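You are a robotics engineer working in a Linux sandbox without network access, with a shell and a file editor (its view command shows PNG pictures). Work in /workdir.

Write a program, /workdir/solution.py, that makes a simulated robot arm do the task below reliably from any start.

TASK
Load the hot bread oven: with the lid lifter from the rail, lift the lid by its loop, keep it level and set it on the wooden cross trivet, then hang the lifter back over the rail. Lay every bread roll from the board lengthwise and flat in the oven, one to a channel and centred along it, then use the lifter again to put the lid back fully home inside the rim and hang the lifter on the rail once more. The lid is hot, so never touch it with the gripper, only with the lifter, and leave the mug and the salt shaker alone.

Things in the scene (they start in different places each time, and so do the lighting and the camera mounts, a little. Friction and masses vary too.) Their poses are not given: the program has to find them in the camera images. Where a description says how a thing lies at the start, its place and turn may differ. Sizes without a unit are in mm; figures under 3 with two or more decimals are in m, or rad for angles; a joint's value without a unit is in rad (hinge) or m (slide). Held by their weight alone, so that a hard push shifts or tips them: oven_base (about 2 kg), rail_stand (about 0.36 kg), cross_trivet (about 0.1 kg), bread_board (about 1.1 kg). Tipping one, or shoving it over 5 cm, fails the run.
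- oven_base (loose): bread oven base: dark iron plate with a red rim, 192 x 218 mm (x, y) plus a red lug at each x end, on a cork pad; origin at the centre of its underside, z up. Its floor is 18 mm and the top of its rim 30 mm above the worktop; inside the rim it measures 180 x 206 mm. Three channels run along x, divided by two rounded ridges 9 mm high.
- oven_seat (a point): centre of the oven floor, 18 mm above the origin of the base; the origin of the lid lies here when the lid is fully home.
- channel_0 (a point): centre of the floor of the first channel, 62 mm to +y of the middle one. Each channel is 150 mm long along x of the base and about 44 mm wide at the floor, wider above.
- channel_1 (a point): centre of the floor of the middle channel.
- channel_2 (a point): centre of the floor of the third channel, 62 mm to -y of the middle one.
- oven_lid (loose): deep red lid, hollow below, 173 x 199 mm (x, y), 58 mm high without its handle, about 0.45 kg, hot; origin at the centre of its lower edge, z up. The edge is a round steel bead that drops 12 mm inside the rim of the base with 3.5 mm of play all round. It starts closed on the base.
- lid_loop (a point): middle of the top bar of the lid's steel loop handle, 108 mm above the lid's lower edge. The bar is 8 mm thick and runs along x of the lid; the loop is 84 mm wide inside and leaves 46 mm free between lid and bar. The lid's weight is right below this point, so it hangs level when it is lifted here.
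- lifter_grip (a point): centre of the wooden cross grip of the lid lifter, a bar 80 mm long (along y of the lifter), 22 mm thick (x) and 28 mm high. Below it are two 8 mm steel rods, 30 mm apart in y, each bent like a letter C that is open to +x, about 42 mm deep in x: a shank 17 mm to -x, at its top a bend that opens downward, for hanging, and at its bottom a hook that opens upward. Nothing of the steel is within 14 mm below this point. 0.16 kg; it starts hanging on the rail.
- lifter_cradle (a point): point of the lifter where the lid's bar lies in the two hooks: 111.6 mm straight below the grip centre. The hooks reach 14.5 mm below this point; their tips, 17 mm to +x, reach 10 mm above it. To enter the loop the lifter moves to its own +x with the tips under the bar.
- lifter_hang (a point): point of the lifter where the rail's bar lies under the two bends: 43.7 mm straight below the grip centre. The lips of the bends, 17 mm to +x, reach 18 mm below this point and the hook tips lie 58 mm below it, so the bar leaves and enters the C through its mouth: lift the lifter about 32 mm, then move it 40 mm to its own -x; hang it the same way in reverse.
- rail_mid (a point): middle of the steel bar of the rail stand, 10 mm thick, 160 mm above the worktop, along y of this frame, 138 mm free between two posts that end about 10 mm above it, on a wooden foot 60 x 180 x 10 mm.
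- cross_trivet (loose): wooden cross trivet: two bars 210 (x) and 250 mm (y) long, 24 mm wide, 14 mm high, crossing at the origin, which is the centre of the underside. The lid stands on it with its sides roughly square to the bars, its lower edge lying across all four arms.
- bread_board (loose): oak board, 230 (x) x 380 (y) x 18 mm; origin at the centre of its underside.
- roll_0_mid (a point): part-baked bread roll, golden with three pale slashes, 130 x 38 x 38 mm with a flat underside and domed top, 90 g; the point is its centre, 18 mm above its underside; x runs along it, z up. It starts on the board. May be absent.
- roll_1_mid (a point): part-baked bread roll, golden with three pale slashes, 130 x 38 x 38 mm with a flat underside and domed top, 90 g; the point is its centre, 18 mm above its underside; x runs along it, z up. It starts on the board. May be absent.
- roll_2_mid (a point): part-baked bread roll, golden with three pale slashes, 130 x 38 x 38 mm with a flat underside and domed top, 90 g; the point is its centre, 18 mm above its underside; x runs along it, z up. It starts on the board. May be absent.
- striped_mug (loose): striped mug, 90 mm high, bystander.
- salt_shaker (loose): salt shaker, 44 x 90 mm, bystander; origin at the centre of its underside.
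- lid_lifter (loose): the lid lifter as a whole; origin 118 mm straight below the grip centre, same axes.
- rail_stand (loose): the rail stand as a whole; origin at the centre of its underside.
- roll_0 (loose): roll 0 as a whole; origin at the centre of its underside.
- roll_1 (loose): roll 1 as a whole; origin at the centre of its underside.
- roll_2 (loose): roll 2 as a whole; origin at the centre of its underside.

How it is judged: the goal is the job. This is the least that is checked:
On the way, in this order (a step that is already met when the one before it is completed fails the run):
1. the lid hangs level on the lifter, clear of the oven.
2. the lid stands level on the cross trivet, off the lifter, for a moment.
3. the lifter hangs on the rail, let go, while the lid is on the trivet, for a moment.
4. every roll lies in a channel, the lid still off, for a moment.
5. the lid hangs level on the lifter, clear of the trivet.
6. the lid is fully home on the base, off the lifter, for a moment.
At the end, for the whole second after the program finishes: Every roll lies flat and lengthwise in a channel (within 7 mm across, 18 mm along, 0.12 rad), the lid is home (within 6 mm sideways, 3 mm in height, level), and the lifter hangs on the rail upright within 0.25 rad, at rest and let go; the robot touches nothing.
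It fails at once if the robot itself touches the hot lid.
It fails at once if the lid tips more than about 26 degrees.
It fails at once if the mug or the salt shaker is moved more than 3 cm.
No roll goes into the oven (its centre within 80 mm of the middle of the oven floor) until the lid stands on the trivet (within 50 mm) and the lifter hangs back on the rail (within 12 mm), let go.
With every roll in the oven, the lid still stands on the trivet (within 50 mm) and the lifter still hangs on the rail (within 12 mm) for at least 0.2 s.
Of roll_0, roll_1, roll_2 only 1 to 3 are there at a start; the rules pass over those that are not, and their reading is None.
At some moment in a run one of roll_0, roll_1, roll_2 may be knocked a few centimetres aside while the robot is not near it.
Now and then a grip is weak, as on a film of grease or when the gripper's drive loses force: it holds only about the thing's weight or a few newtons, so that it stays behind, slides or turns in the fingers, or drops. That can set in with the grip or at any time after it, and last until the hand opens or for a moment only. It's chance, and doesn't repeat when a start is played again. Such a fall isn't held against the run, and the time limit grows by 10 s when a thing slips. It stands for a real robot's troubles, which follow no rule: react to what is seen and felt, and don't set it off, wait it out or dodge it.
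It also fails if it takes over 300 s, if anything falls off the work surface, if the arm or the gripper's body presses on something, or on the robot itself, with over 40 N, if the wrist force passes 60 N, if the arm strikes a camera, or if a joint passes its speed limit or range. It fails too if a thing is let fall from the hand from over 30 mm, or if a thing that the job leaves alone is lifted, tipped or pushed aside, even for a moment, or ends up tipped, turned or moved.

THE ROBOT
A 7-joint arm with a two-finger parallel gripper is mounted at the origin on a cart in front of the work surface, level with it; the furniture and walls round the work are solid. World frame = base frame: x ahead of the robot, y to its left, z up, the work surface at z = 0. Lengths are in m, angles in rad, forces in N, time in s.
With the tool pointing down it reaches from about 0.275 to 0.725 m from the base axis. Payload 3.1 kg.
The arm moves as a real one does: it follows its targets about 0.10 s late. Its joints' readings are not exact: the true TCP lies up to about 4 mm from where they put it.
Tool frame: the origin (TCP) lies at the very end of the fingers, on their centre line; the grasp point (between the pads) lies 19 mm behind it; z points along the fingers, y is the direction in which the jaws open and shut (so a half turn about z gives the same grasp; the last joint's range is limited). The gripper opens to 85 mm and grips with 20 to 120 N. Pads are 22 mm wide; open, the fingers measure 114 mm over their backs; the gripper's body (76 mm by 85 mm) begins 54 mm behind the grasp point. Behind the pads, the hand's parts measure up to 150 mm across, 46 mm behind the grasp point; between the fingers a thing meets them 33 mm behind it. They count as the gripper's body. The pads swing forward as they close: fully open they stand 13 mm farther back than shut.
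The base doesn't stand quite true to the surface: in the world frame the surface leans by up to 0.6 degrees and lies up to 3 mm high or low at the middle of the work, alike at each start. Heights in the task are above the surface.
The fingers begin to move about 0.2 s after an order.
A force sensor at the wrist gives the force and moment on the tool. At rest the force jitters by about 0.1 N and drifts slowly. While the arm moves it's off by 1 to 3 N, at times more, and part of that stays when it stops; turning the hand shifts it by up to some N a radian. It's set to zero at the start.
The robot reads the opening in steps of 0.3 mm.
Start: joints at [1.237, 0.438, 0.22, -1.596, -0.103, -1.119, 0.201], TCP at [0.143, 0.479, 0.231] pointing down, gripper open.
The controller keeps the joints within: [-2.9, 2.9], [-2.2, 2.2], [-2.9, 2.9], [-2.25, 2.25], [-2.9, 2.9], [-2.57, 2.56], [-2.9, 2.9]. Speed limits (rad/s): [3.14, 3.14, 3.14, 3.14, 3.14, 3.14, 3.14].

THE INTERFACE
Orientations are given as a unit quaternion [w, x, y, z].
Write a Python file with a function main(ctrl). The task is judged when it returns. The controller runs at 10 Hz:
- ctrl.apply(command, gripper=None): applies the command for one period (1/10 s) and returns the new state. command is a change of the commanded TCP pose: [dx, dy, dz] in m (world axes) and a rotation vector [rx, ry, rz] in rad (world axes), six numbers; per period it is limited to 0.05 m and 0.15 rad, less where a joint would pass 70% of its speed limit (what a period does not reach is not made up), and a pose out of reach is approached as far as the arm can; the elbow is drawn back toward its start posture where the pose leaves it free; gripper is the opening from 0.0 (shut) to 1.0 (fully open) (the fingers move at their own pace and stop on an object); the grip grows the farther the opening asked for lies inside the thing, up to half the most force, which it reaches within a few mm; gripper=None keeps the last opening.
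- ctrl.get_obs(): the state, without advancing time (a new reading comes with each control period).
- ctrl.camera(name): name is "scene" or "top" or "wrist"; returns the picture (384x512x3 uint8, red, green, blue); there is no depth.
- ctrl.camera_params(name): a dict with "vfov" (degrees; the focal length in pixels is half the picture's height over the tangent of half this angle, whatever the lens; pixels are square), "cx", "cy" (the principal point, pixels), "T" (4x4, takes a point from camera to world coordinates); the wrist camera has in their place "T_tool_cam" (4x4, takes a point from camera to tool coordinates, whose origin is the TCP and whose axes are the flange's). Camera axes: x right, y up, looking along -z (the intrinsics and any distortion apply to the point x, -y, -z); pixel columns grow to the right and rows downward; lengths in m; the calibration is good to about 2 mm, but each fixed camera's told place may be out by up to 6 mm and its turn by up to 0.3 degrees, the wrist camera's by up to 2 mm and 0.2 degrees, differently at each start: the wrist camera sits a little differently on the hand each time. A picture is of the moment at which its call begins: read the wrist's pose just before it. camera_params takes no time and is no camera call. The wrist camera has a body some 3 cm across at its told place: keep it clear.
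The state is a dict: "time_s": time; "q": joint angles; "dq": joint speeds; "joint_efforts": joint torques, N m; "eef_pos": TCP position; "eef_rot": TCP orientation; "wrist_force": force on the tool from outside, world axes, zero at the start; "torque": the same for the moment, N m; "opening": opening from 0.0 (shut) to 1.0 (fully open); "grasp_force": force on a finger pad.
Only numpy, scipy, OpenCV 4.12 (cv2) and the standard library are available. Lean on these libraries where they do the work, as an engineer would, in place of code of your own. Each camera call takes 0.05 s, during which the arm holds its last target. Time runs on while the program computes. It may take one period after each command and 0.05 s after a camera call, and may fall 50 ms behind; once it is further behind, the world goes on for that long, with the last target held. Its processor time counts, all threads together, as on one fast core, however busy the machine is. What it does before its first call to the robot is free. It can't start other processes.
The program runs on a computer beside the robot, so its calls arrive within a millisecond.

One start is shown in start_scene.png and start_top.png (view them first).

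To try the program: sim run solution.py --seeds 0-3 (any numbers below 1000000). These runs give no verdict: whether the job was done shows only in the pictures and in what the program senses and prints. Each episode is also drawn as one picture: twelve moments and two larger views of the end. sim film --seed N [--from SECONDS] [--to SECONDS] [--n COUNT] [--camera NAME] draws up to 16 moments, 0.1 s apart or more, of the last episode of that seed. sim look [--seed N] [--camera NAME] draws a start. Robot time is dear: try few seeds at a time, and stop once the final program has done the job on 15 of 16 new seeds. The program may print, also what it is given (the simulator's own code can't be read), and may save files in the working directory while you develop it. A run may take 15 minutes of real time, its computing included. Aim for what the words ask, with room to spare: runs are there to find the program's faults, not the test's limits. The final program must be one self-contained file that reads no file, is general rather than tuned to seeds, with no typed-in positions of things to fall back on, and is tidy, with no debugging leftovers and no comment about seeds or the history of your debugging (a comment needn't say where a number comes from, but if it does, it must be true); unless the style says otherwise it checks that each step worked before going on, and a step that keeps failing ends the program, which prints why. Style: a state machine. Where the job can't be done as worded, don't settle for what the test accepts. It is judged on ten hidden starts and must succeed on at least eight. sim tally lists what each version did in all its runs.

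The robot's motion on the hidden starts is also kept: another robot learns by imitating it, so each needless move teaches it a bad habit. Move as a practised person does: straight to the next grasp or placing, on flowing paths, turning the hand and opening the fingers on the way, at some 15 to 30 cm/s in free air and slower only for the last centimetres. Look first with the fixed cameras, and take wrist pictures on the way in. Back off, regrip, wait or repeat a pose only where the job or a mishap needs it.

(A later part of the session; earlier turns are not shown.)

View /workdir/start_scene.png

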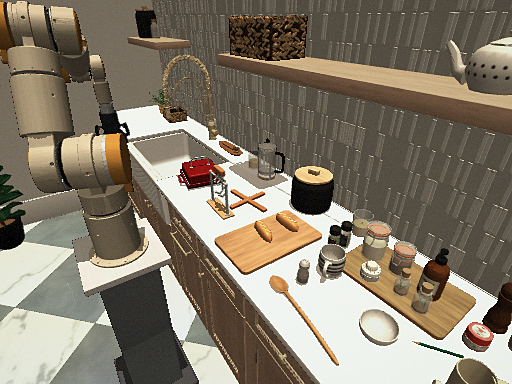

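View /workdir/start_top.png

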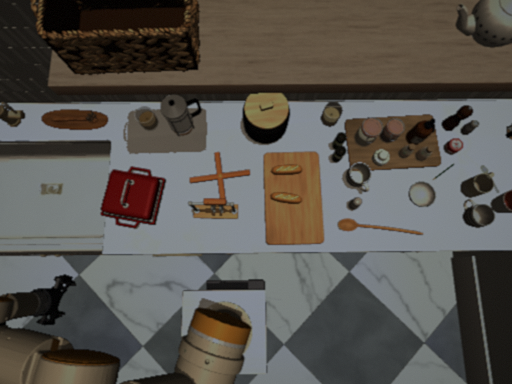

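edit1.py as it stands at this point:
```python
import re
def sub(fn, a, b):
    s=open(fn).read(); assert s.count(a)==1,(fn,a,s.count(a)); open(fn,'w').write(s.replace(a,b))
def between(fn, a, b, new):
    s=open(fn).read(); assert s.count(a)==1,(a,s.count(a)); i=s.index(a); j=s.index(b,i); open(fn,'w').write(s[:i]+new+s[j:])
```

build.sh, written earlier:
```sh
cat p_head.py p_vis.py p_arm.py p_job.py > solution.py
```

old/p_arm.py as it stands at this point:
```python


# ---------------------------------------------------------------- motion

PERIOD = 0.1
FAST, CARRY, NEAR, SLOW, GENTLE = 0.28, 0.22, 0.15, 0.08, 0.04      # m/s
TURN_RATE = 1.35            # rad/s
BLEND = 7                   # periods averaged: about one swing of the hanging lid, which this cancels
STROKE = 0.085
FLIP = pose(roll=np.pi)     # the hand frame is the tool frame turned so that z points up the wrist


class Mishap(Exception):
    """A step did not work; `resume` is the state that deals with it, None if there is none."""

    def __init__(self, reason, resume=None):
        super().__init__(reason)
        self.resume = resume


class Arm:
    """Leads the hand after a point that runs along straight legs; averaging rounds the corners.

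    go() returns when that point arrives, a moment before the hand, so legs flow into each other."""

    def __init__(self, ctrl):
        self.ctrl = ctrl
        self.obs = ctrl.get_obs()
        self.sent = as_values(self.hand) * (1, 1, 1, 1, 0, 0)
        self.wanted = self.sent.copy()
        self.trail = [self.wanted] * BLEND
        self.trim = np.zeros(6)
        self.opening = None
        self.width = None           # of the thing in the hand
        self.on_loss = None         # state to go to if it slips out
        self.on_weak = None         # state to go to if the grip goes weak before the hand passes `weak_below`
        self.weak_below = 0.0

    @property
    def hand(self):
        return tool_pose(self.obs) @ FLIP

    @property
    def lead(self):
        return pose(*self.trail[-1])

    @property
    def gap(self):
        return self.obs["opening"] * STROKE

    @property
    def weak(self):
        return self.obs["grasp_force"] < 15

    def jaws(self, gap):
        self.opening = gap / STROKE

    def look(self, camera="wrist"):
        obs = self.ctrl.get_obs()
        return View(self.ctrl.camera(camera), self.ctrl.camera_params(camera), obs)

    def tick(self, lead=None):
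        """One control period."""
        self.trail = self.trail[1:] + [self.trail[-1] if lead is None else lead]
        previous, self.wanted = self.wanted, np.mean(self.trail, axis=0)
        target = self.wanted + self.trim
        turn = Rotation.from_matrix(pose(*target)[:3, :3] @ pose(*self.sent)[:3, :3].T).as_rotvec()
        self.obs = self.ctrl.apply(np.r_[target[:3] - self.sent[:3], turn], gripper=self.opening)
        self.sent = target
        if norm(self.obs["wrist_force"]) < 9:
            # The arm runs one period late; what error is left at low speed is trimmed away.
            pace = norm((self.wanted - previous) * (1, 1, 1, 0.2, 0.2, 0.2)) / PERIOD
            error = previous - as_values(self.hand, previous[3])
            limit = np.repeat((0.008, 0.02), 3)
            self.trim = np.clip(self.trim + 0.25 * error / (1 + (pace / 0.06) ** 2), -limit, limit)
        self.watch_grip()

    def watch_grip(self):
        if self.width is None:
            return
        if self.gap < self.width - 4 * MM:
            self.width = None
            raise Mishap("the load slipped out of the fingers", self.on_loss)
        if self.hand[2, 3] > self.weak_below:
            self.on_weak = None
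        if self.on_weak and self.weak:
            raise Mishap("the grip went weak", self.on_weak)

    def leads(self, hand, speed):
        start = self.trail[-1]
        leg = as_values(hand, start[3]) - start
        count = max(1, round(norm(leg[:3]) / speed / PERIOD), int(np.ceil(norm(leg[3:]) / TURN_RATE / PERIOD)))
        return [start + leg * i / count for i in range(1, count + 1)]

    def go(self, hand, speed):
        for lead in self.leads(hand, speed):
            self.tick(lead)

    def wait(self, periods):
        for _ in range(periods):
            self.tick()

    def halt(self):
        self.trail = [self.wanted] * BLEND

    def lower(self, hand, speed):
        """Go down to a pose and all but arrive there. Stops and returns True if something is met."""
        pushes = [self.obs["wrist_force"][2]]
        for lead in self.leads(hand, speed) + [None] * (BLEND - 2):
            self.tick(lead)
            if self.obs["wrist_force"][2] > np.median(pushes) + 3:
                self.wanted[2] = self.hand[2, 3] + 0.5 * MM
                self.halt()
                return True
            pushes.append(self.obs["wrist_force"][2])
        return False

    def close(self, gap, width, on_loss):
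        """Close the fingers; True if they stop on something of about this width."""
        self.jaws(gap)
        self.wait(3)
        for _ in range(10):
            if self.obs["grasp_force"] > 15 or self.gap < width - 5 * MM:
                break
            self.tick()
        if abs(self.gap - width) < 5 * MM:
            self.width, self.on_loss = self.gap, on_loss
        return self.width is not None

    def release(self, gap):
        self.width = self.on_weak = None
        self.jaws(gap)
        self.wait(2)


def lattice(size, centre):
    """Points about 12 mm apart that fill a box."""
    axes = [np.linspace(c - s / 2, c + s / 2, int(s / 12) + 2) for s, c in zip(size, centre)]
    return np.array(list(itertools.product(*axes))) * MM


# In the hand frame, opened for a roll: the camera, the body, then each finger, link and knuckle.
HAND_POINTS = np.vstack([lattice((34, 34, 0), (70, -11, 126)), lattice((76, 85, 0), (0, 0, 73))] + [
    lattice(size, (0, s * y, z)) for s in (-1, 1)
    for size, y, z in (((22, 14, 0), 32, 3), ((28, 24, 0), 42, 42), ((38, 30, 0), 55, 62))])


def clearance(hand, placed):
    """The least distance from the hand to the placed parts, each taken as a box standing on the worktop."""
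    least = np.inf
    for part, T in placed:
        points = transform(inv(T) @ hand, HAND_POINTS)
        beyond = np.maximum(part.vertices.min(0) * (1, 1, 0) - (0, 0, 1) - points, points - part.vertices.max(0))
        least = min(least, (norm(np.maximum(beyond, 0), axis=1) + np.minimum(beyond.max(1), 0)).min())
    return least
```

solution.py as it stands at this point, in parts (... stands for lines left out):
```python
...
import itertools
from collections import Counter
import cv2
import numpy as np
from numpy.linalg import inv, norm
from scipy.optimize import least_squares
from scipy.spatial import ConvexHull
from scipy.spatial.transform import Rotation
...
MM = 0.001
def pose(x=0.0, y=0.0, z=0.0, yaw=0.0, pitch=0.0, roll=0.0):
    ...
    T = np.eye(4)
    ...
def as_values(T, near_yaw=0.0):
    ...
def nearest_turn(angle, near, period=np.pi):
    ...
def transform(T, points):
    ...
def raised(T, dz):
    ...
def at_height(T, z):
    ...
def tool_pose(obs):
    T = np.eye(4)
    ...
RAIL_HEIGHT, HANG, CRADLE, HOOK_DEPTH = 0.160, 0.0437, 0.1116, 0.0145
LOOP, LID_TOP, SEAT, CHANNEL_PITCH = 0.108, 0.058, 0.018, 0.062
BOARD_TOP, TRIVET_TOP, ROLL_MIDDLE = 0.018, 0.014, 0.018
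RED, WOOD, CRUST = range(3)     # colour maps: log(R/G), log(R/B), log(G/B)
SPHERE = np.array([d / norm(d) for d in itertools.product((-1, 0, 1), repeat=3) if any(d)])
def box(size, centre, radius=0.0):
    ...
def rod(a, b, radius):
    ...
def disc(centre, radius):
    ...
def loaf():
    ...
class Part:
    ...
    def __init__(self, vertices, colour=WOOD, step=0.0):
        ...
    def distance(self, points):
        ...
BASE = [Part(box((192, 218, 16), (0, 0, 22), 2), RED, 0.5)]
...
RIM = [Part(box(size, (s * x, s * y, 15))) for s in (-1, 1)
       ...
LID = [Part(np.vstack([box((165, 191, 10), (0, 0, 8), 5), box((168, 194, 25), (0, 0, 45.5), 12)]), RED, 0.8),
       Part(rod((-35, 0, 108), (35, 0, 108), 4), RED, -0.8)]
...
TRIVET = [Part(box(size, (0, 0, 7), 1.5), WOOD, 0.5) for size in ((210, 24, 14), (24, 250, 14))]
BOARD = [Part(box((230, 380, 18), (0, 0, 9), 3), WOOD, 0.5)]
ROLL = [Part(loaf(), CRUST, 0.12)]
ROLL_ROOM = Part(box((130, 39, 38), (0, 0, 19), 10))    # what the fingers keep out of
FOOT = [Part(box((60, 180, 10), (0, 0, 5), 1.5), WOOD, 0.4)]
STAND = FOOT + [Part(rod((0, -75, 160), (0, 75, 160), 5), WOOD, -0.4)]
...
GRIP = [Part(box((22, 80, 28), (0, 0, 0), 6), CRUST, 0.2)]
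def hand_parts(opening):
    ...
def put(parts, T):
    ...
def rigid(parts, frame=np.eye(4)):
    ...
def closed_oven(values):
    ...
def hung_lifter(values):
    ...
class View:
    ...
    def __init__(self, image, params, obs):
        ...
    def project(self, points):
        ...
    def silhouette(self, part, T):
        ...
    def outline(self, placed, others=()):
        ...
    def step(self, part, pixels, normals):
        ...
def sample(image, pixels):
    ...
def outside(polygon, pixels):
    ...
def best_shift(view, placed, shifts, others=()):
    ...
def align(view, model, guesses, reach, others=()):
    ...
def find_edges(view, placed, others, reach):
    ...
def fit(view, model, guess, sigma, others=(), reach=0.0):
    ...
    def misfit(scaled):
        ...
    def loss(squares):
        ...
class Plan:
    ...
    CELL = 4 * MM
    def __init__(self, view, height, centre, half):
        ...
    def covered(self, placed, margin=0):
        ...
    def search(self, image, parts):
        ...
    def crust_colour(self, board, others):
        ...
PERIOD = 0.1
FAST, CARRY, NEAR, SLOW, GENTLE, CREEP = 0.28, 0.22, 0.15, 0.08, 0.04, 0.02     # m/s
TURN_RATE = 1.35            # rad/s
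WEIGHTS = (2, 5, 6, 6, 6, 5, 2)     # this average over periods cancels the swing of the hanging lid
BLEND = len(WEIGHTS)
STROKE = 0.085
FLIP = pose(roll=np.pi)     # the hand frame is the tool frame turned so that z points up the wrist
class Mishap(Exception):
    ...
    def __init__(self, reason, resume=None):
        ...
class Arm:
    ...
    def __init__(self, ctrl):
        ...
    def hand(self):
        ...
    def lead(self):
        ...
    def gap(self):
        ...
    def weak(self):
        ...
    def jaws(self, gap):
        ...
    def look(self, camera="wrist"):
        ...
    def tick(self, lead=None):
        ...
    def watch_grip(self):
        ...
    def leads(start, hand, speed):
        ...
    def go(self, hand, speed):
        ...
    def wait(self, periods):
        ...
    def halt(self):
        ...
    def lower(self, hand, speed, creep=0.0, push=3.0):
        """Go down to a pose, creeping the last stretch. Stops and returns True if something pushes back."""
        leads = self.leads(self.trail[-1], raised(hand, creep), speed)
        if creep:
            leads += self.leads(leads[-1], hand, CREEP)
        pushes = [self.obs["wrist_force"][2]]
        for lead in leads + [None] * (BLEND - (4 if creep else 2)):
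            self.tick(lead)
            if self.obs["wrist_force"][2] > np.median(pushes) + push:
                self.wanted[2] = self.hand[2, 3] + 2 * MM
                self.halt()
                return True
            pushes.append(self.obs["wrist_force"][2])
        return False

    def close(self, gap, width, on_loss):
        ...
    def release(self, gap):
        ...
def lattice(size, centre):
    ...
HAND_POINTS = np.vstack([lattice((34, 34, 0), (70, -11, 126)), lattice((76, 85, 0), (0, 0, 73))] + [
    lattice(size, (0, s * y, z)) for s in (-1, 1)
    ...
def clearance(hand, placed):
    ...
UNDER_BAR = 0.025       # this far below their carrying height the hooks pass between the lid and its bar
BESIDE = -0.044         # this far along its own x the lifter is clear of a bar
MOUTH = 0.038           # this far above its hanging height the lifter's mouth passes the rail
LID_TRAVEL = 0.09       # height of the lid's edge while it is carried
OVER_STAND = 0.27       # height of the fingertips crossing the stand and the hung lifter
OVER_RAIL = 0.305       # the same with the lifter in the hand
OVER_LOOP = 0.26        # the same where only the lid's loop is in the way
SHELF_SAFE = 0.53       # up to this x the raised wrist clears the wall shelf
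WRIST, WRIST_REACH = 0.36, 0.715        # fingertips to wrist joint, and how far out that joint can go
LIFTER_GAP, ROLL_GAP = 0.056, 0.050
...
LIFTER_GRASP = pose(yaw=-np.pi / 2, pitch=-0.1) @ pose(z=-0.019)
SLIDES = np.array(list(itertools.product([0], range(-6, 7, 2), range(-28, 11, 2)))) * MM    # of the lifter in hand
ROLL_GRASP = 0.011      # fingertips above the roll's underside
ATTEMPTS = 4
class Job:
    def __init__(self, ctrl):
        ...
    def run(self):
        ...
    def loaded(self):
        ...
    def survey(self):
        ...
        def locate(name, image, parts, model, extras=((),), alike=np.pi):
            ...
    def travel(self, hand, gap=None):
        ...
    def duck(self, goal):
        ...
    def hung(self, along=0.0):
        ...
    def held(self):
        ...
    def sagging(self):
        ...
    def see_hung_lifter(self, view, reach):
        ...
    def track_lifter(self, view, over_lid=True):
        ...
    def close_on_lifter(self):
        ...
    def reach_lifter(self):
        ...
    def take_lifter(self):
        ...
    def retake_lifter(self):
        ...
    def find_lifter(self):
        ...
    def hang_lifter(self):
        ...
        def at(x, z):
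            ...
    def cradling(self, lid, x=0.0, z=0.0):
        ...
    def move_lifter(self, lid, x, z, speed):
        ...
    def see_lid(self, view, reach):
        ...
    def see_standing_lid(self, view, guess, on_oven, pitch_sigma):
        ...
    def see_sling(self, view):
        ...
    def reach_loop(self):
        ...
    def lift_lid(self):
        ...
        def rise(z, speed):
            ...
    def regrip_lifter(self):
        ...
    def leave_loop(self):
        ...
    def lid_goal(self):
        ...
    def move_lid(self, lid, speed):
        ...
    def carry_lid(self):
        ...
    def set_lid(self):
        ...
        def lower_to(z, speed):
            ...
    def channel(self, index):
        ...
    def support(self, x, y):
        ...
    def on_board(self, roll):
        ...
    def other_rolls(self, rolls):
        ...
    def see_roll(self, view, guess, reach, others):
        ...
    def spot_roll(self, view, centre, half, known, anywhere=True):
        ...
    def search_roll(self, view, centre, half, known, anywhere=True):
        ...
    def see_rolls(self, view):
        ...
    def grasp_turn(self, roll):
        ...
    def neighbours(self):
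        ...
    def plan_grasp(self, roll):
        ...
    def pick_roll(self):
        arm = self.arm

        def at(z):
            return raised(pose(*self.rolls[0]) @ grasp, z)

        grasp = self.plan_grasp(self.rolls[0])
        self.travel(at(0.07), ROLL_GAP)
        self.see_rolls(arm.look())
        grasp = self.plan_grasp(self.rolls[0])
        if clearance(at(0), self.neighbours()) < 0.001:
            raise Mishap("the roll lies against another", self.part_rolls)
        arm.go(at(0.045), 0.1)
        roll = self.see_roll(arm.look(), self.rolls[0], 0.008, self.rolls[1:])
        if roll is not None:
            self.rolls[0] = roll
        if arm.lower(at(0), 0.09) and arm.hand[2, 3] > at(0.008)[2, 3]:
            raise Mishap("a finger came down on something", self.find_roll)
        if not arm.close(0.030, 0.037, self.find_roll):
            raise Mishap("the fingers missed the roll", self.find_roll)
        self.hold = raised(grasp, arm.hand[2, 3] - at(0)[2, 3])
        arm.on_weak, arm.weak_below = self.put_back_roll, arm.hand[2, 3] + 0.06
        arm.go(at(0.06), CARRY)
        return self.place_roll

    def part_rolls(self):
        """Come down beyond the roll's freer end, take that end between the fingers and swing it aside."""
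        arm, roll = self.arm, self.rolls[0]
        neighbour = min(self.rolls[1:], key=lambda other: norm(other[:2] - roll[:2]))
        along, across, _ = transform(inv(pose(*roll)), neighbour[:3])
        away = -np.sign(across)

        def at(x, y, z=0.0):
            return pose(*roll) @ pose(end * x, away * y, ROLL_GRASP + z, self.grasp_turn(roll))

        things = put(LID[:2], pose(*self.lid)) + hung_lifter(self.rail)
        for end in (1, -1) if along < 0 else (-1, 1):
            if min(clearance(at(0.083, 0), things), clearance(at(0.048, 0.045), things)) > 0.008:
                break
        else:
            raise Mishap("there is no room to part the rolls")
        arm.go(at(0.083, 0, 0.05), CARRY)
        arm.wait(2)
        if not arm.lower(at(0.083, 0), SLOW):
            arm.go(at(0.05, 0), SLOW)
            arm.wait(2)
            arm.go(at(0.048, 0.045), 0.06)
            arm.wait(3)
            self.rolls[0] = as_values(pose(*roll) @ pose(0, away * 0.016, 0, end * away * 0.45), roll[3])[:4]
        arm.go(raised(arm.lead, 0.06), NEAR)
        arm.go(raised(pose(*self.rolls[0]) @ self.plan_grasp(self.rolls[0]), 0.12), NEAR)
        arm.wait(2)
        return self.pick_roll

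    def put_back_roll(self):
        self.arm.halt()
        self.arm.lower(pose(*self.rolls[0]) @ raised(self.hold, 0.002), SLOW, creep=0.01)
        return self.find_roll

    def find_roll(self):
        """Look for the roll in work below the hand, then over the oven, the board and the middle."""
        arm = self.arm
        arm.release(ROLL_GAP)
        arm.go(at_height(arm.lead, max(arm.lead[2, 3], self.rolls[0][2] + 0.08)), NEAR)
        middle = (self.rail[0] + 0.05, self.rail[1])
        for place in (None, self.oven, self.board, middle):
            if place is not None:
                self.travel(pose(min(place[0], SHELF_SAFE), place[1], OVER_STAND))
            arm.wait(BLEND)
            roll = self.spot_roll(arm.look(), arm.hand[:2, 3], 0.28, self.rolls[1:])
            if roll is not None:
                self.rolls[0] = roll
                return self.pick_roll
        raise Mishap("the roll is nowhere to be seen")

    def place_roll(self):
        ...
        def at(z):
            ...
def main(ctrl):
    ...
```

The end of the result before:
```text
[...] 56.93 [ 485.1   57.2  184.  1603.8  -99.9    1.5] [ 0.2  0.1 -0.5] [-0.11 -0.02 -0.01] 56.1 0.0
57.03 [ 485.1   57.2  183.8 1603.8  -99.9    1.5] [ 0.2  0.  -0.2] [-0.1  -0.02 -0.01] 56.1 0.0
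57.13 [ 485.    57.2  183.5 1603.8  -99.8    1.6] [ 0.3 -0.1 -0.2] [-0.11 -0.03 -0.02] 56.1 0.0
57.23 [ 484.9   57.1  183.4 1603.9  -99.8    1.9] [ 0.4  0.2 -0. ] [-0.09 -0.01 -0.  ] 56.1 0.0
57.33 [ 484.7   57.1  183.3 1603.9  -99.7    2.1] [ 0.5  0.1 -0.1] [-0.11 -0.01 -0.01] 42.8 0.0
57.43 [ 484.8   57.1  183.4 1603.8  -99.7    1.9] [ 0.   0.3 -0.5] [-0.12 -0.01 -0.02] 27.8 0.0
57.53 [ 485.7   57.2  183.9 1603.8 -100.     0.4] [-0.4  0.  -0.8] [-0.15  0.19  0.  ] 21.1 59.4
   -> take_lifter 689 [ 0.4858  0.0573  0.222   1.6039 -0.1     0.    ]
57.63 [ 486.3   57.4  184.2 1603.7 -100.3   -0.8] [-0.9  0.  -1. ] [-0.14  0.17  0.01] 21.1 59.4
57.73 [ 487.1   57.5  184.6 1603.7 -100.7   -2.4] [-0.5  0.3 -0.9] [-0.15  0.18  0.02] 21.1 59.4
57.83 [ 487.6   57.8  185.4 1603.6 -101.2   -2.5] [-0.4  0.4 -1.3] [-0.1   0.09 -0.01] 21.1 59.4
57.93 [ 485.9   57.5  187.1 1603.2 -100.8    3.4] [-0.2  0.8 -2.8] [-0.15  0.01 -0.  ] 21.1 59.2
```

```bash
cd /workdir && cat > e7.py <<'EOF'
from edit1 import *
J='p_job.py'
sub('p_arm.py','''        leads = self.leads(self.trail[-1], raised(hand, creep), speed)
        if creep:
''','''        start = self.trail[-1]
        leads = self.leads(start, raised(hand, np.clip(start[2] - hand[2, 3], 0, creep)), speed)
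        if creep:
''')
between(J,'        if not arm.close(0.030, 0.037','    def part_rolls','''        self.hold = grasp
        return self.lift_roll

    def lift_roll(self):
        arm, roll = self.arm, pose(*self.rolls[0])
        if not arm.close(0.030, 0.037, self.find_roll):
            raise Mishap("the fingers missed the roll", self.find_roll)
        self.hold = at_height(self.hold, arm.hand[2, 3] - roll[2, 3])
        arm.on_weak, arm.weak_below = self.regrip_roll, arm.hand[2, 3] + 0.06
        arm.go(raised(roll @ self.hold, 0.06), CARRY)
        return self.place_roll

''')
between(J,'    def put_back_roll','    def find_roll','''    def regrip_roll(self):
        self.arm.halt()
        self.arm.lower(pose(*self.rolls[0]) @ raised(self.hold, 0.001), SLOW, creep=0.01)
        self.arm.release(ROLL_GAP)
        return self.lift_roll

''')
EOF
python3 e7.py; sh build.sh; cat p_job.py; awk 'length>120' solution.py; python3 -m pyflakes solution.py 2>/dev/null
```

```text


# ---------------------------------------------------------------- the job

UNDER_BAR = 0.025       # this far below their carrying height the hooks pass between the lid and its bar
BESIDE = -0.044         # this far along its own x the lifter is clear of a bar
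MOUTH = 0.038           # this far above its hanging height the lifter's mouth passes the rail
LID_TRAVEL = 0.09       # height of the lid's edge while it is carried
OVER_STAND = 0.27       # height of the fingertips crossing the stand and the hung lifter
OVER_RAIL = 0.305       # the same with the lifter in the hand
OVER_LOOP = 0.26        # the same where only the lid's loop is in the way
SHELF_SAFE = 0.53       # up to this x the raised wrist clears the wall shelf
WRIST, WRIST_REACH = 0.36, 0.715        # fingertips to wrist joint, and how far out that joint can go
LIFTER_GAP, ROLL_GAP = 0.056, 0.050
# The hand leans back on the lifter, which keeps the wrist clear of the shelf over the trivet.
LIFTER_GRASP = pose(yaw=-np.pi / 2, pitch=-0.1) @ pose(z=-0.019)
SLIDES = np.array(list(itertools.product([0], range(-6, 7, 2), range(-28, 11, 2)))) * MM    # of the lifter in hand
ROLL_GRASP = 0.011      # fingertips above the roll's underside
ATTEMPTS = 4


class Job:
    def __init__(self, ctrl):
        self.arm = Arm(ctrl)
        self.oven = self.lid = self.trivet = self.board = None      # each x, y, z, yaw
        self.rail = None            # the values of hung_lifter()
        self.oven_side = 0          # +1 if the oven stands to the left of the rail, -1 if to the right
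        self.rolls = []             # x, y, z, yaw of the rolls still to load; the first is in work
        self.channels = []          # the channels they go to, counted away from the rail
        self.filled = []
        self.hold = np.eye(4)       # the hand's pose in the frame of the thing it holds
        self.sling = np.eye(4)      # how the carried lid lies off the middle of the hooks
        self.gauged = False         # whether the lifter has been measured in the fingers since it was taken
        self.lean = 0.0             # of the worktop, and so of the hanging lid, about the lid's bar
        self.seat_error = np.zeros(4)

    def run(self):
        state, mishaps = self.survey, Counter()
        while state:
            try:
                state = state()
            except Mishap as mishap:
                self.arm.on_weak = None
                key = state.__name__, len(self.rolls)
                mishaps[key] += 1
                print(f"{self.arm.obs['time_s']:.1f} s, {state.__name__}: {mishap}")
                if mishap.resume is None or mishaps[key] >= ATTEMPTS:
                    print(f"Stopped: {state.__name__} cannot be completed, as {mishap}.")
                    return
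                state = mishap.resume
        print("Done: the oven is loaded and closed, and the lifter is on the rail.")

    @property
    def loaded(self):
        return not self.rolls

    # ---- the first look

    def survey(self):
        top = self.arm.look("top")
        plan = Plan(top, 0.02, (0.52, 0.0), (0.28, 0.56))
        sigma = (0.01, 0.01, 0.0005, 0.1)

        def locate(name, image, parts, model, extras=((),), alike=np.pi):
            """Find a thing whose footprint looks much the same when it is turned by `alike`."""
            x, y, yaw, _ = plan.search(image, parts)
            yaws = nearest_turn(yaw + np.arange(0, np.pi, alike), 0)[:, None] + np.linspace(-0.27, 0.27, 7)
            guesses = [(x, y, 0, turn, *extra) for turn in yaws.ravel() for extra in extras]
            guess = align(top, model, guesses, 0.02)
            values, share = fit(top, model, guess, sigma + (0.01, 0.02)[:len(guess) - 4])
            if share < 0.5:
                raise Mishap(f"the {name} is not seen", self.survey)
            return values

        red = np.clip(plan.red / 0.4 - 1.5, 0, 1)
        wood = np.clip((plan.crust - np.percentile(plan.crust, 25)) / 0.25, 0, 1) * (1 - red)
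        wood *= np.hypot(plan.xs[None], plan.ys[:, None]) < 0.8
        self.oven = locate("oven", red, BASE, closed_oven, alike=np.pi / 2)
        self.board = locate("board", wood, BOARD, rigid(BOARD))
        wood *= ~plan.covered(put(BOARD, pose(*self.board)), 1)
        self.trivet = locate("trivet", wood, TRIVET, rigid(TRIVET), alike=np.pi / 2)
        wood *= ~plan.covered(put(TRIVET, pose(*self.trivet)), 1)
        self.rail = locate("lifter's stand", wood, FOOT, hung_lifter, [(s, 0) for s in (-0.024, 0, 0.024)])
        self.lid = self.oven + (0, 0, SEAT, 0)
        self.oven_side = np.sign(self.oven[1] - self.rail[1])
        self.rolls = []
        while len(self.rolls) < 3:
            roll = self.search_roll(top, self.board[:2], 0.23, self.rolls, anywhere=False)
            if roll is None:
                break
            self.rolls.append(fit(top, rigid(ROLL), roll, sigma)[0])
        if not self.rolls:
            raise Mishap("no roll is seen on the board", self.survey)
        self.rolls.sort(key=lambda roll: abs(roll[0] - self.rail[0]))
        self.channels = sorted((0, 1, -1)[:len(self.rolls)], reverse=True)
        return self.reach_lifter

    # ---- routes

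    def travel(self, hand, gap=None):
        """Go to a pose, in an arc over the stand if that lies on the way, opening to `gap` on the last leg."""
        arm = self.arm
        start = arm.trail[-1]
        goal = as_values(hand, start[3])
        leg = goal - start
        edges = np.sort((self.rail[1] + np.array([-0.13, 0.13]) - start[1]) / (leg[1] or MM))
        if edges[1] > 0 and edges[0] < 1:
            vias = [start + share * leg for share in np.clip(edges, 0, 1)]
            vias = [np.r_[min(via[0], SHELF_SAFE), via[1], OVER_STAND, via[3:]] for via in vias
                    if via[2] < OVER_STAND - 0.015]
            for via in vias:
                self.duck(via)
                arm.go(pose(*via), FAST)
            if vias and edges[1] > 1 and goal[2] < 0.2:
                arm.wait(3)     # about to go down close beside the stand: do not cut the corner
        if gap:
            arm.jaws(gap)
        self.duck(goal)
        arm.go(hand, FAST)

    def duck(self, goal):
        """Between a high pose and one far out, keep the wrist low while it is under the shelf."""
        start = self.arm.trail[-1]
        if max(start[0], goal[0]) > 0.645 and min(start[0], goal[0]) < 0.6 and max(start[2], goal[2]) > 0.16:
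            via = start + (goal - start) * (0.6 - start[0]) / (goal[0] - start[0])
            via[2] = min(via[2], 0.16)
            self.arm.go(pose(*via), FAST)

    # ---- the lifter

    def hung(self, along=0.0):
        """The lifter's pose on the rail; its mouth faces the robot."""
        return pose(*self.rail[:4]) @ pose(0, along, RAIL_HEIGHT + HANG, np.pi)

    def held(self):
        """The present pose of the thing in the hand."""
        return self.arm.hand @ inv(self.hold)

    @property
    def sagging(self):
        """Whether the lifter has slid too far down the fingers to carry the lid."""
        return self.hold[2, 3] > LIFTER_GRASP[2, 3] + 0.006

    def see_hung_lifter(self, view, reach):
        values, share = fit(view, hung_lifter, self.rail, (0.01, 0.01, 0.0003, 0.1, 0.01, 0.05), reach=reach)
        grip_share = fit(view, lambda _: hung_lifter(values)[-1:], [0], 1)[1]
        seen = share > 0.55 and grip_share > 0.4 and abs(values[5]) < 0.2
        if seen:
            self.rail = values
        return seen

    def track_lifter(self, view, over_lid=True):
        """Measure how the lifter sits in the fingers and allow for it. Returns how far it has sunk in them.

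        The wooden grip shows sharply over the lid; elsewhere only a clear slide down is believed."""
        lifter = self.held()
        shift, _ = best_shift(view, put(GRIP, lifter), SLIDES @ lifter[:3, :3].T)
        offset, share = fit(view, rigid(GRIP, lifter), np.r_[shift @ lifter[:3, :3], 0, 0, 0],
                            (0.002, 0.005, 0.01, MM, MM, 0.03))
        sunk = -offset[2]
        if share < 0.7 or not (over_lid or sunk > 0.007):
            return 0.0
        if sunk > 0.003:
            print(f"{self.arm.obs['time_s']:.1f} s: the lifter has slid {sunk / MM:.0f} mm in the fingers")
        self.hold = inv(pose(*offset[:5], offset[5] if abs(offset[5]) > 0.05 else 0)) @ self.hold
        return sunk

    def close_on_lifter(self):
        if not self.arm.close(0.0, 0.021, self.find_lifter):
            raise Mishap("the fingers missed the lifter's grip", self.find_lifter)
        self.hold = LIFTER_GRASP

    def reach_lifter(self):
        arm = self.arm
        self.travel(raised(self.hung(self.rail[4]) @ LIFTER_GRASP, 0.10), LIFTER_GAP)
        self.see_hung_lifter(arm.look(), 0.016)
        arm.go(raised(self.hung(self.rail[4]) @ LIFTER_GRASP, 0.045), NEAR)
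        view = arm.look()
        if not self.see_hung_lifter(view, 0.008):
            raise Mishap("the lifter is not seen on the rail", self.reach_lifter)
        if not self.loaded:
            self.trivet = fit(view, rigid(TRIVET), self.trivet, (0.01, 0.01, 0.0005, 0.1), reach=0.016)[0]
        return self.take_lifter

    def take_lifter(self):
        arm = self.arm
        arm.go(self.hung(self.rail[4]) @ LIFTER_GRASP, 0.1)
        arm.wait(BLEND - 2)
        self.close_on_lifter()
        self.rail[2] = self.held()[2, 3] - RAIL_HEIGHT - HANG
        self.gauged = False
        arm.on_weak, arm.weak_below = self.retake_lifter, arm.hand[2, 3] + MOUTH - 0.008
        lifted = raised(arm.lead, MOUTH) @ inv(self.hold)
        arm.go(lifted @ self.hold, SLOW)
        arm.go(lifted @ pose(x=-0.012) @ self.hold, 0.06)
        if self.track_lifter(arm.look(), over_lid=False):
            raise Mishap("the lifter stays behind on the rail", self.retake_lifter)
        arm.go(lifted @ pose(x=BESIDE - 0.004) @ self.hold, 0.12)
        return self.reach_loop

    def retake_lifter(self):
        self.arm.halt()
        self.arm.lower(self.hung(self.rail[4]) @ pose(z=0.002) @ self.hold, GENTLE, creep=0.012)
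        self.arm.release(LIFTER_GAP)
        return self.take_lifter

    def find_lifter(self):
        arm = self.arm
        arm.release(LIFTER_GAP)
        arm.go(at_height(arm.lead, max(arm.lead[2, 3], OVER_STAND)), NEAR)
        self.travel(raised(self.hung(self.rail[4]) @ LIFTER_GRASP, 0.085))
        arm.wait(BLEND)
        if not self.see_hung_lifter(arm.look(), 0.016):
            raise Mishap("the lifter has fallen, and it can only be taken from the rail")
        return self.take_lifter

    def hang_lifter(self):
        arm = self.arm

        def at(x, z):
            return self.hung() @ pose(x, 0, z) @ self.hold

        height = (OVER_RAIL if self.loaded else OVER_LOOP) + self.hold[2, 3] - LIFTER_GRASP[2, 3]
        arm.go(at_height(arm.lead, height), CARRY)
        arm.go(at_height(at(BESIDE, 0), height), FAST)
        arm.go(at(BESIDE, MOUTH), NEAR)
        self.track_lifter(arm.look(), over_lid=False)
        arm.go(at(BESIDE + 0.012, MOUTH), GENTLE)
        arm.go(at(0, MOUTH), SLOW)
        arm.lower(at(0, 0.001), SLOW, creep=0.012)
        arm.release(LIFTER_GAP)
        arm.go(at_height(arm.lead, OVER_STAND), NEAR)
        if self.loaded:
            arm.wait(BLEND)
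        self.rail[4:] = 0
        if not self.see_hung_lifter(arm.look(), 0.004):
            arm.wait(BLEND)
            if not self.see_hung_lifter(arm.look(), 0.016):
                raise Mishap("the lifter did not stay on the rail")
        return None if self.loaded else self.pick_roll

    # ---- the lid

    def cradling(self, lid, x=0.0, z=0.0):
        """The lifter's pose with a lid at this pose in its hooks, shifted by its own x and z."""
        return pose(*lid[:4]) @ pose(z=LOOP + CRADLE, yaw=np.pi / 2) @ pose(x, 0, z)

    def move_lifter(self, lid, x, z, speed):
        self.arm.go(self.cradling(lid, x, z) @ self.hold, speed)

    def see_lid(self, view, reach):
        """Refine the pose of the lid where it stands."""
        sigma, lifter = (0.01, 0.01, 0.003, 0.05), put(GRIP, self.held())
        if self.loaded:
            lid, share = fit(view, rigid(LID), self.lid, sigma, lifter, reach)
            if share > 0.6:
                self.lid = lid
        else:
            oven, share = fit(view, closed_oven, self.oven, sigma, lifter, reach)
            if share > 0.6:
                self.oven, self.lid = oven, oven + (0, 0, SEAT, 0)
        return share > 0.6

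    def see_standing_lid(self, view, guess, on_oven, pitch_sigma):
        """The pose of the lid with the hooks in its loop, tilt included; None if it is not seen."""
        base = put(BASE, pose(*self.oven)) if on_oven else []
        lid, share = fit(view, lambda v: base + put(LID, pose(*v)), np.r_[guess, 0, self.lean],
                         (0.005, 0.005, 0.006, 0.03, pitch_sigma, 0.04), put(GRIP, self.held()))
        return lid if share > 0.6 else None

    def see_sling(self, view):
        """How the lid lies off the middle of the hooks; None unless it hangs there about level."""
        cradle = self.held() @ pose(z=-CRADLE, yaw=-np.pi / 2)
        others = put(GRIP, self.held()) + put(BASE[:1], pose(*self.oven))
        offset, share = fit(view, lambda v: put(LID, cradle @ pose(*v) @ pose(z=-LOOP)), as_values(self.sling),
                            (0.005, 0.003, 0.004, 0.03, 0.03, 0.05), others)
        x, y, z, yaw, pitch, roll = offset
        if share < 0.55 or max(abs(y), abs(z)) > 0.008 or max(abs(pitch), abs(roll)) > 0.2:
            return None
        # Its swing about the bar dies down; a clear tilt along the bar stays, and the hand can level it.
        return pose(x, y, z, yaw, pitch) if abs(pitch) > 0.03 else pose(x - pitch * (LOOP - LID_TOP), y, z, yaw)

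    def reach_loop(self):
        arm = self.arm
        height = OVER_LOOP if self.loaded else OVER_RAIL
        arm.go(at_height(arm.lead, height), CARRY)
        arm.go(at_height(self.cradling(self.lid, BESIDE) @ self.hold, height), FAST)
        self.see_lid(arm.look(), 0.016)
        self.move_lifter(self.lid, BESIDE, 0.005, NEAR)
        view = arm.look()
        sunk = self.track_lifter(view)
        if not self.gauged:
            # Short of a slide, this shows how high the lifter really hung when it was taken.
            self.rail[2] -= sunk if sunk < 0.003 else 0
            self.gauged = True
        if not self.see_lid(view, 0.008):
            raise Mishap("the lid is not seen", self.reach_loop)
        self.move_lifter(self.lid, BESIDE, -UNDER_BAR, SLOW)
        if self.sagging or arm.weak:
            arm.wait(BLEND - 2)
            raise Mishap("the lifter is not held well enough to carry the lid", self.regrip_lifter)
        return self.lift_lid

    def lift_lid(self):
        arm = self.arm

        def rise(z, speed):
            self.move_lifter(self.lid, 0, z, speed)
            view = arm.look()
            if self.track_lifter(view) > 0.005 or self.sagging:
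                raise Mishap("the lifter slides in the fingers", self.regrip_lifter)
            return view

        arm.on_weak, arm.weak_below = self.regrip_lifter, (self.cradling(self.lid, 0, 0.03) @ self.hold)[2, 3]
        self.move_lifter(self.lid, 0, -UNDER_BAR, 0.07)
        view = rise(0.009, 0.07)
        if not self.loaded:
            # Seen just before it lifts, the lid shows the very place it must go back to.
            seat = self.see_standing_lid(view, self.lid, True, 0.003)
            if seat is not None:
                self.lid, self.lean, self.oven = seat[:4], seat[5], seat[:4] - (0, 0, SEAT, 0)
        rise(0.037, 0.07)
        rise(0.051, 0.07)
        view = rise(LID_TRAVEL - self.lid[2], 0.1)
        self.sling = np.eye(4)
        sling = self.see_sling(view)
        if sling is None:
            raise Mishap("the lid does not hang level in the hooks", self.leave_loop)
        self.sling = sling
        return self.carry_lid

    def regrip_lifter(self):
        """Stand the lifter on the lid, between the loosened fingers, and take it again."""
        arm = self.arm
        arm.halt()
        standing = LID_TOP + HOOK_DEPTH - LOOP
        x = (inv(self.cradling(self.lid)) @ arm.lead @ inv(self.hold))[0, 3]
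        arm.wait(1)
        self.track_lifter(arm.look())
        arm.lower(self.cradling(self.lid, x, standing) @ self.hold, SLOW, creep=0.012, push=9)
        arm.release(0.036)
        arm.go(self.cradling(self.lid, x, standing - 0.001) @ LIFTER_GRASP, SLOW)
        arm.wait(BLEND - 2)
        self.close_on_lifter()
        self.track_lifter(arm.look())
        self.move_lifter(self.lid, x, -UNDER_BAR, SLOW)
        arm.wait(2)
        return self.lift_lid

    def leave_loop(self):
        self.arm.lower(self.cradling(self.lid, 0, -UNDER_BAR) @ self.hold, GENTLE, push=9)
        self.move_lifter(self.lid, BESIDE, -UNDER_BAR, SLOW)
        return self.reach_loop

    def lid_goal(self):
        if self.loaded:
            return self.oven + (0, 0, SEAT, 0)
        return np.r_[self.trivet[:2], self.rail[2] + TRIVET_TOP, self.trivet[3]]

    def move_lid(self, lid, speed):
        lifter = pose(*lid, 0, self.lean) @ pose(z=LOOP) @ inv(self.sling) @ pose(z=CRADLE, yaw=np.pi / 2)
        self.arm.go(lifter @ self.hold, speed)

    def carry_lid(self):
        """Round the far side of the stand. No pictures here: their pauses would set the lid swinging."""
        start, goal = self.lid, self.lid_goal()
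        post = transform(pose(*self.rail[:4]), (0, self.oven_side * 0.075, 0))
        y = post[1] + self.oven_side * 0.14
        share = np.clip((y - start[1]) / (goal[1] - start[1]), 0, 1)
        x, _, _, yaw = start + share * (goal - start)
        if x < post[0] + 0.128:
            self.move_lid((post[0] + 0.128, y, LID_TRAVEL, np.clip(yaw, -0.06, 0.06)), CARRY)
        self.move_lid((goal[0], goal[1], LID_TRAVEL, goal[3]), CARRY)
        return self.set_lid

    def set_lid(self):
        arm, goal = self.arm, self.lid_goal()

        def lower_to(z, speed):
            self.move_lid(goal - self.seat_error + (0, 0, z, 0), speed)

        lower_to(0.033, 0.09)
        lower_to(0.015, GENTLE)
        view = arm.look()
        slid = self.track_lifter(view) > 0.004
        sling = self.see_sling(view)
        if sling is not None and (slid or norm(as_values(inv(self.sling) @ sling) * (1, 1, 0, 0.1, 0.05, 0)) > 0.004):
            self.sling, self.seat_error = sling, np.zeros(4)
            lower_to(0.022, GENTLE)
            arm.wait(BLEND - 2)
        lower_to(-UNDER_BAR, 0.045)
        view = arm.look()
        self.track_lifter(view)
        lid = self.see_standing_lid(view, goal, self.loaded, 0.04)
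        if lid is None:
            raise Mishap("the lid is not seen in its place", self.set_lid)
        error = lid - np.r_[goal, 0, self.lean]
        corner = error[2] + 0.087 * abs(error[4]) + 0.1 * abs(error[5])     # how high its highest corner stands
        if max(corner, *np.abs(error[:2])) > (0.005 if self.loaded else 0.01):
            self.seat_error += np.clip(error[:4] * (0.8, 0.7, 0, 0.3), -0.015, 0.015)
            raise Mishap("the lid does not sit down in its place", self.set_lid)
        self.lid, self.seat_error = lid[:4], np.zeros(4)
        self.move_lifter(self.lid, BESIDE - 0.002, -UNDER_BAR, SLOW)
        return self.hang_lifter

    # ---- the rolls

    def channel(self, index):
        return pose(*self.oven) @ pose(0, self.oven_side * index * CHANNEL_PITCH, SEAT)

    def support(self, x, y):
        """The height of what a roll at this place lies on."""
        for thing, half, top in ((self.lid, (0.086, 0.1), LID_TOP), (self.oven, (0.096, 0.109), SEAT),
                                 (self.board, (0.115, 0.19), BOARD_TOP)):
            if np.all(np.abs(transform(inv(pose(*thing)), (x, y, 0))[:2]) < half):
                return thing[2] + top
        return self.rail[2]

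    def on_board(self, roll):
        return np.all(np.abs(transform(inv(pose(*self.board)), roll[:3])[:2]) < (0.1, 0.18))

    def other_rolls(self, rolls):
        poses = [pose(*roll) for roll in rolls] + [self.channel(index) for index in self.filled]
        return [(ROLL[0], T) for T in poses]

    def see_roll(self, view, guess, reach, others):
        """The roll's pose if it is seen near the guess, among the other rolls; otherwise None."""
        if guess is None:
            return None
        x, y, _, yaw = guess
        (x, y, _, yaw), share = fit(view, rigid(ROLL), (x, y, self.support(x, y), yaw),
                                    (0.01, 0.01, 0.0005 if self.on_board(guess) else 0.004, 0.1),
                                    self.other_rolls(others), reach)
        return np.array([x, y, self.support(x, y), yaw]) if share > 0.6 else None

    def spot_roll(self, view, centre, half, known, anywhere=True):
        return self.see_roll(view, self.search_roll(view, centre, half, known, anywhere), 0.008, known)

    def search_roll(self, view, centre, half, known, anywhere=True):
        """Search a square of the worktop for a roll other than the known ones: its rough pose, or None."""
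        level = BOARD_TOP + ROLL_MIDDLE
        plan = Plan(view, level, centre, (half, half))
        wooden = put(TRIVET, pose(*self.trivet)) + hung_lifter(self.rail)
        on_board, off_board = plan.crust_colour(put(BOARD, pose(*self.board)), self.other_rolls(known) + wooden)
        x, y, yaw, score = plan.search(on_board + anywhere * off_board, ROLL)
        if score < 0.18:
            return None
        z, eye = self.support(x, y), view.T[:3, 3]
        x, y, _ = eye + (np.array([x, y, level]) - eye) * (eye[2] - z - ROLL_MIDDLE) / (eye[2] - level)
        return np.array([x, y, z, yaw])

    def see_rolls(self, view):
        """Refine the rolls' poses, follow the one in work if it has moved, and look for any that was missed."""
        if self.on_board(self.rolls[0]):
            board, share = fit(view, rigid(BOARD), self.board, (0.01, 0.01, 0.005, 0.05), reach=0.016)
            if share > 0.6:
                self.board = board
        seen = [self.see_roll(view, roll, 0.02, self.rolls[:i] + self.rolls[i + 1:])
                for i, roll in enumerate(self.rolls)]
        for i, roll in enumerate(self.rolls):
            if seen[i] is None and norm(roll[:2] - self.rolls[0][:2]) < 0.16:
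                seen[i] = self.spot_roll(view, roll[:2], 0.14, [other for other in seen if other is not None])
                if seen[i] is not None:
                    print(f"{self.arm.obs['time_s']:.1f} s: a roll has moved {norm((seen[i] - roll)[:2]) / MM:.0f} mm")
        self.rolls = [old if new is None else new for old, new in zip(self.rolls, seen)]
        if seen[0] is None:
            raise Mishap("the roll is no longer where it lay", self.find_roll)
        free = {0, 1, -1} - set(self.channels + self.filled)
        if free and len(self.rolls) == 1:
            missed = self.spot_roll(view, self.board[:2], 0.22, self.rolls, anywhere=False)
            if missed is not None:
                self.rolls.append(missed)
                self.channels.append(max(free))

    def grasp_turn(self, roll):
        """The hand's yaw in the roll's frame; on the board the camera goes to the left, as it does at the rail."""
        return nearest_turn(roll[3], np.pi / 2 if self.on_board(roll) else self.arm.trail[-1][3]) - roll[3]

    def neighbours(self):
        return [(ROLL_ROOM, pose(*roll)) for roll in self.rolls[1:]]

    def plan_grasp(self, roll):
        """The hand's pose in the roll's frame: plain and central unless reach or something near forbids it."""
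        hot = put(LID[:2], pose(*self.lid))
        things = hung_lifter(self.rail) + put(RIM, pose(*self.oven)) + self.other_rolls([])
        options = itertools.product((0, 0.015, -0.015, 0.03, -0.03), (0, 0.15, -0.15, 0.3, -0.3), (0, np.pi))
        best, best_cost = None, np.inf
        for cost, along, lean, flip in sorted((abs(a) + 0.04 * abs(b) + 0.005 * c, a, b, c) for a, b, c in options):
            if cost >= best_cost:
                break
            grasp = pose(along, 0, ROLL_GRASP, self.grasp_turn(roll) + flip, lean)
            hand = pose(*roll) @ grasp
            cost += 0.06 * (clearance(hand, self.neighbours()) < 0.001)
            cost += 10 * max(0, norm(transform(hand, (0, 0, WRIST))[:2]) - WRIST_REACH)
            bearing = np.arctan2(hand[1, 3], hand[0, 3])
            if cost >= best_cost or abs(as_values(hand, bearing)[3] - bearing) > 2.6 or clearance(hand, hot) < 0.008:
                continue
            cost += 10 * max(0, 0.002 - clearance(hand, things))
            if cost < best_cost:
                best, best_cost = grasp, cost
        if best_cost > 0.15:
            raise Mishap("the roll lies where the hand cannot safely get at it")
        return best

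    def pick_roll(self):
        arm = self.arm

        def at(z):
            return raised(pose(*self.rolls[0]) @ grasp, z)

        grasp = self.plan_grasp(self.rolls[0])
        self.travel(at(0.07), ROLL_GAP)
        self.see_rolls(arm.look())
        grasp = self.plan_grasp(self.rolls[0])
        if clearance(at(0), self.neighbours()) < 0.001:
            raise Mishap("the roll lies against another", self.part_rolls)
        arm.go(at(0.045), 0.1)
        roll = self.see_roll(arm.look(), self.rolls[0], 0.008, self.rolls[1:])
        if roll is not None:
            self.rolls[0] = roll
        if arm.lower(at(0), 0.09) and arm.hand[2, 3] > at(0.008)[2, 3]:
            raise Mishap("a finger came down on something", self.find_roll)
        self.hold = grasp
        return self.lift_roll

    def lift_roll(self):
        arm, roll = self.arm, pose(*self.rolls[0])
        if not arm.close(0.030, 0.037, self.find_roll):
            raise Mishap("the fingers missed the roll", self.find_roll)
        self.hold = at_height(self.hold, arm.hand[2, 3] - roll[2, 3])
        arm.on_weak, arm.weak_below = self.regrip_roll, arm.hand[2, 3] + 0.06
        arm.go(raised(roll @ self.hold, 0.06), CARRY)
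        return self.place_roll

    def part_rolls(self):
        """Come down beyond the roll's freer end, take that end between the fingers and swing it aside."""
        arm, roll = self.arm, self.rolls[0]
        neighbour = min(self.rolls[1:], key=lambda other: norm(other[:2] - roll[:2]))
        along, across, _ = transform(inv(pose(*roll)), neighbour[:3])
        away = -np.sign(across)

        def at(x, y, z=0.0):
            return pose(*roll) @ pose(end * x, away * y, ROLL_GRASP + z, self.grasp_turn(roll))

        things = put(LID[:2], pose(*self.lid)) + hung_lifter(self.rail)
        for end in (1, -1) if along < 0 else (-1, 1):
            if min(clearance(at(0.083, 0), things), clearance(at(0.048, 0.045), things)) > 0.008:
                break
        else:
            raise Mishap("there is no room to part the rolls")
        arm.go(at(0.083, 0, 0.05), CARRY)
        arm.wait(2)
        if not arm.lower(at(0.083, 0), SLOW):
            arm.go(at(0.05, 0), SLOW)
            arm.wait(2)
            arm.go(at(0.048, 0.045), 0.06)
            arm.wait(3)
            self.rolls[0] = as_values(pose(*roll) @ pose(0, away * 0.016, 0, end * away * 0.45), roll[3])[:4]
        arm.go(raised(arm.lead, 0.06), NEAR)
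        arm.go(raised(pose(*self.rolls[0]) @ self.plan_grasp(self.rolls[0]), 0.12), NEAR)
        arm.wait(2)
        return self.pick_roll

    def regrip_roll(self):
        self.arm.halt()
        self.arm.lower(pose(*self.rolls[0]) @ raised(self.hold, 0.001), SLOW, creep=0.01)
        self.arm.release(ROLL_GAP)
        return self.lift_roll

    def find_roll(self):
        """Look for the roll in work below the hand, then over the oven, the board and the middle."""
        arm = self.arm
        arm.release(ROLL_GAP)
        arm.go(at_height(arm.lead, max(arm.lead[2, 3], self.rolls[0][2] + 0.08)), NEAR)
        middle = (self.rail[0] + 0.05, self.rail[1])
        for place in (None, self.oven, self.board, middle):
            if place is not None:
                self.travel(pose(min(place[0], SHELF_SAFE), place[1], OVER_STAND))
            arm.wait(BLEND)
            roll = self.spot_roll(arm.look(), arm.hand[:2, 3], 0.28, self.rolls[1:])
            if roll is not None:
                self.rolls[0] = roll
                return self.pick_roll
        raise Mishap("the roll is nowhere to be seen")

    def place_roll(self):
        arm = self.arm
        turn = nearest_turn(as_values(self.hold)[3], 0) - as_values(self.hold)[3]
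        self.hold = pose(yaw=turn) @ self.hold      # either end of the roll may point forward

        def at(z):
            return raised(self.channel(self.channels[0]) @ self.hold, z)

        self.travel(at(0.08))
        arm.go(at(0.05), NEAR)
        view = arm.look()
        offset, share = fit(view, rigid(ROLL, self.held()), np.zeros(5), (0.008, 0.003, 0.005, 0.02, 0.05))
        if share > 0.6:
            self.hold = pose(-offset[0], -offset[1], max(0, -offset[2] - 0.002)) @ self.hold
        oven, share = fit(view, rigid(BASE), self.oven, (0.005, 0.005, 0.0003, 0.05), put(ROLL, self.held()), 0.008)
        if share > 0.9 and norm(oven[:2] - self.oven[:2]) > 0.005:
            self.oven = oven
        arm.lower(at(0), 0.1, creep=0.01)
        arm.release(ROLL_GAP - 0.002)
        arm.go(at(0.09), CARRY)
        slot = self.channel(self.channels[0])
        offset, share = fit(arm.look(), rigid(ROLL, slot), np.zeros(4), (0.01, 0.005, 0.003, 0.1))
        if share < 0.6 or np.any(np.abs(offset) > (0.012, 0.005, 0.01, 0.08)):
            self.rolls[0] = as_values(slot)[:4]
            raise Mishap("the roll does not lie well in its channel", self.find_roll)
        self.rolls.pop(0)
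        self.filled.append(self.channels.pop(0))
        return self.reach_lifter if self.loaded else self.pick_roll


def main(ctrl):
    Job(ctrl).run()
```

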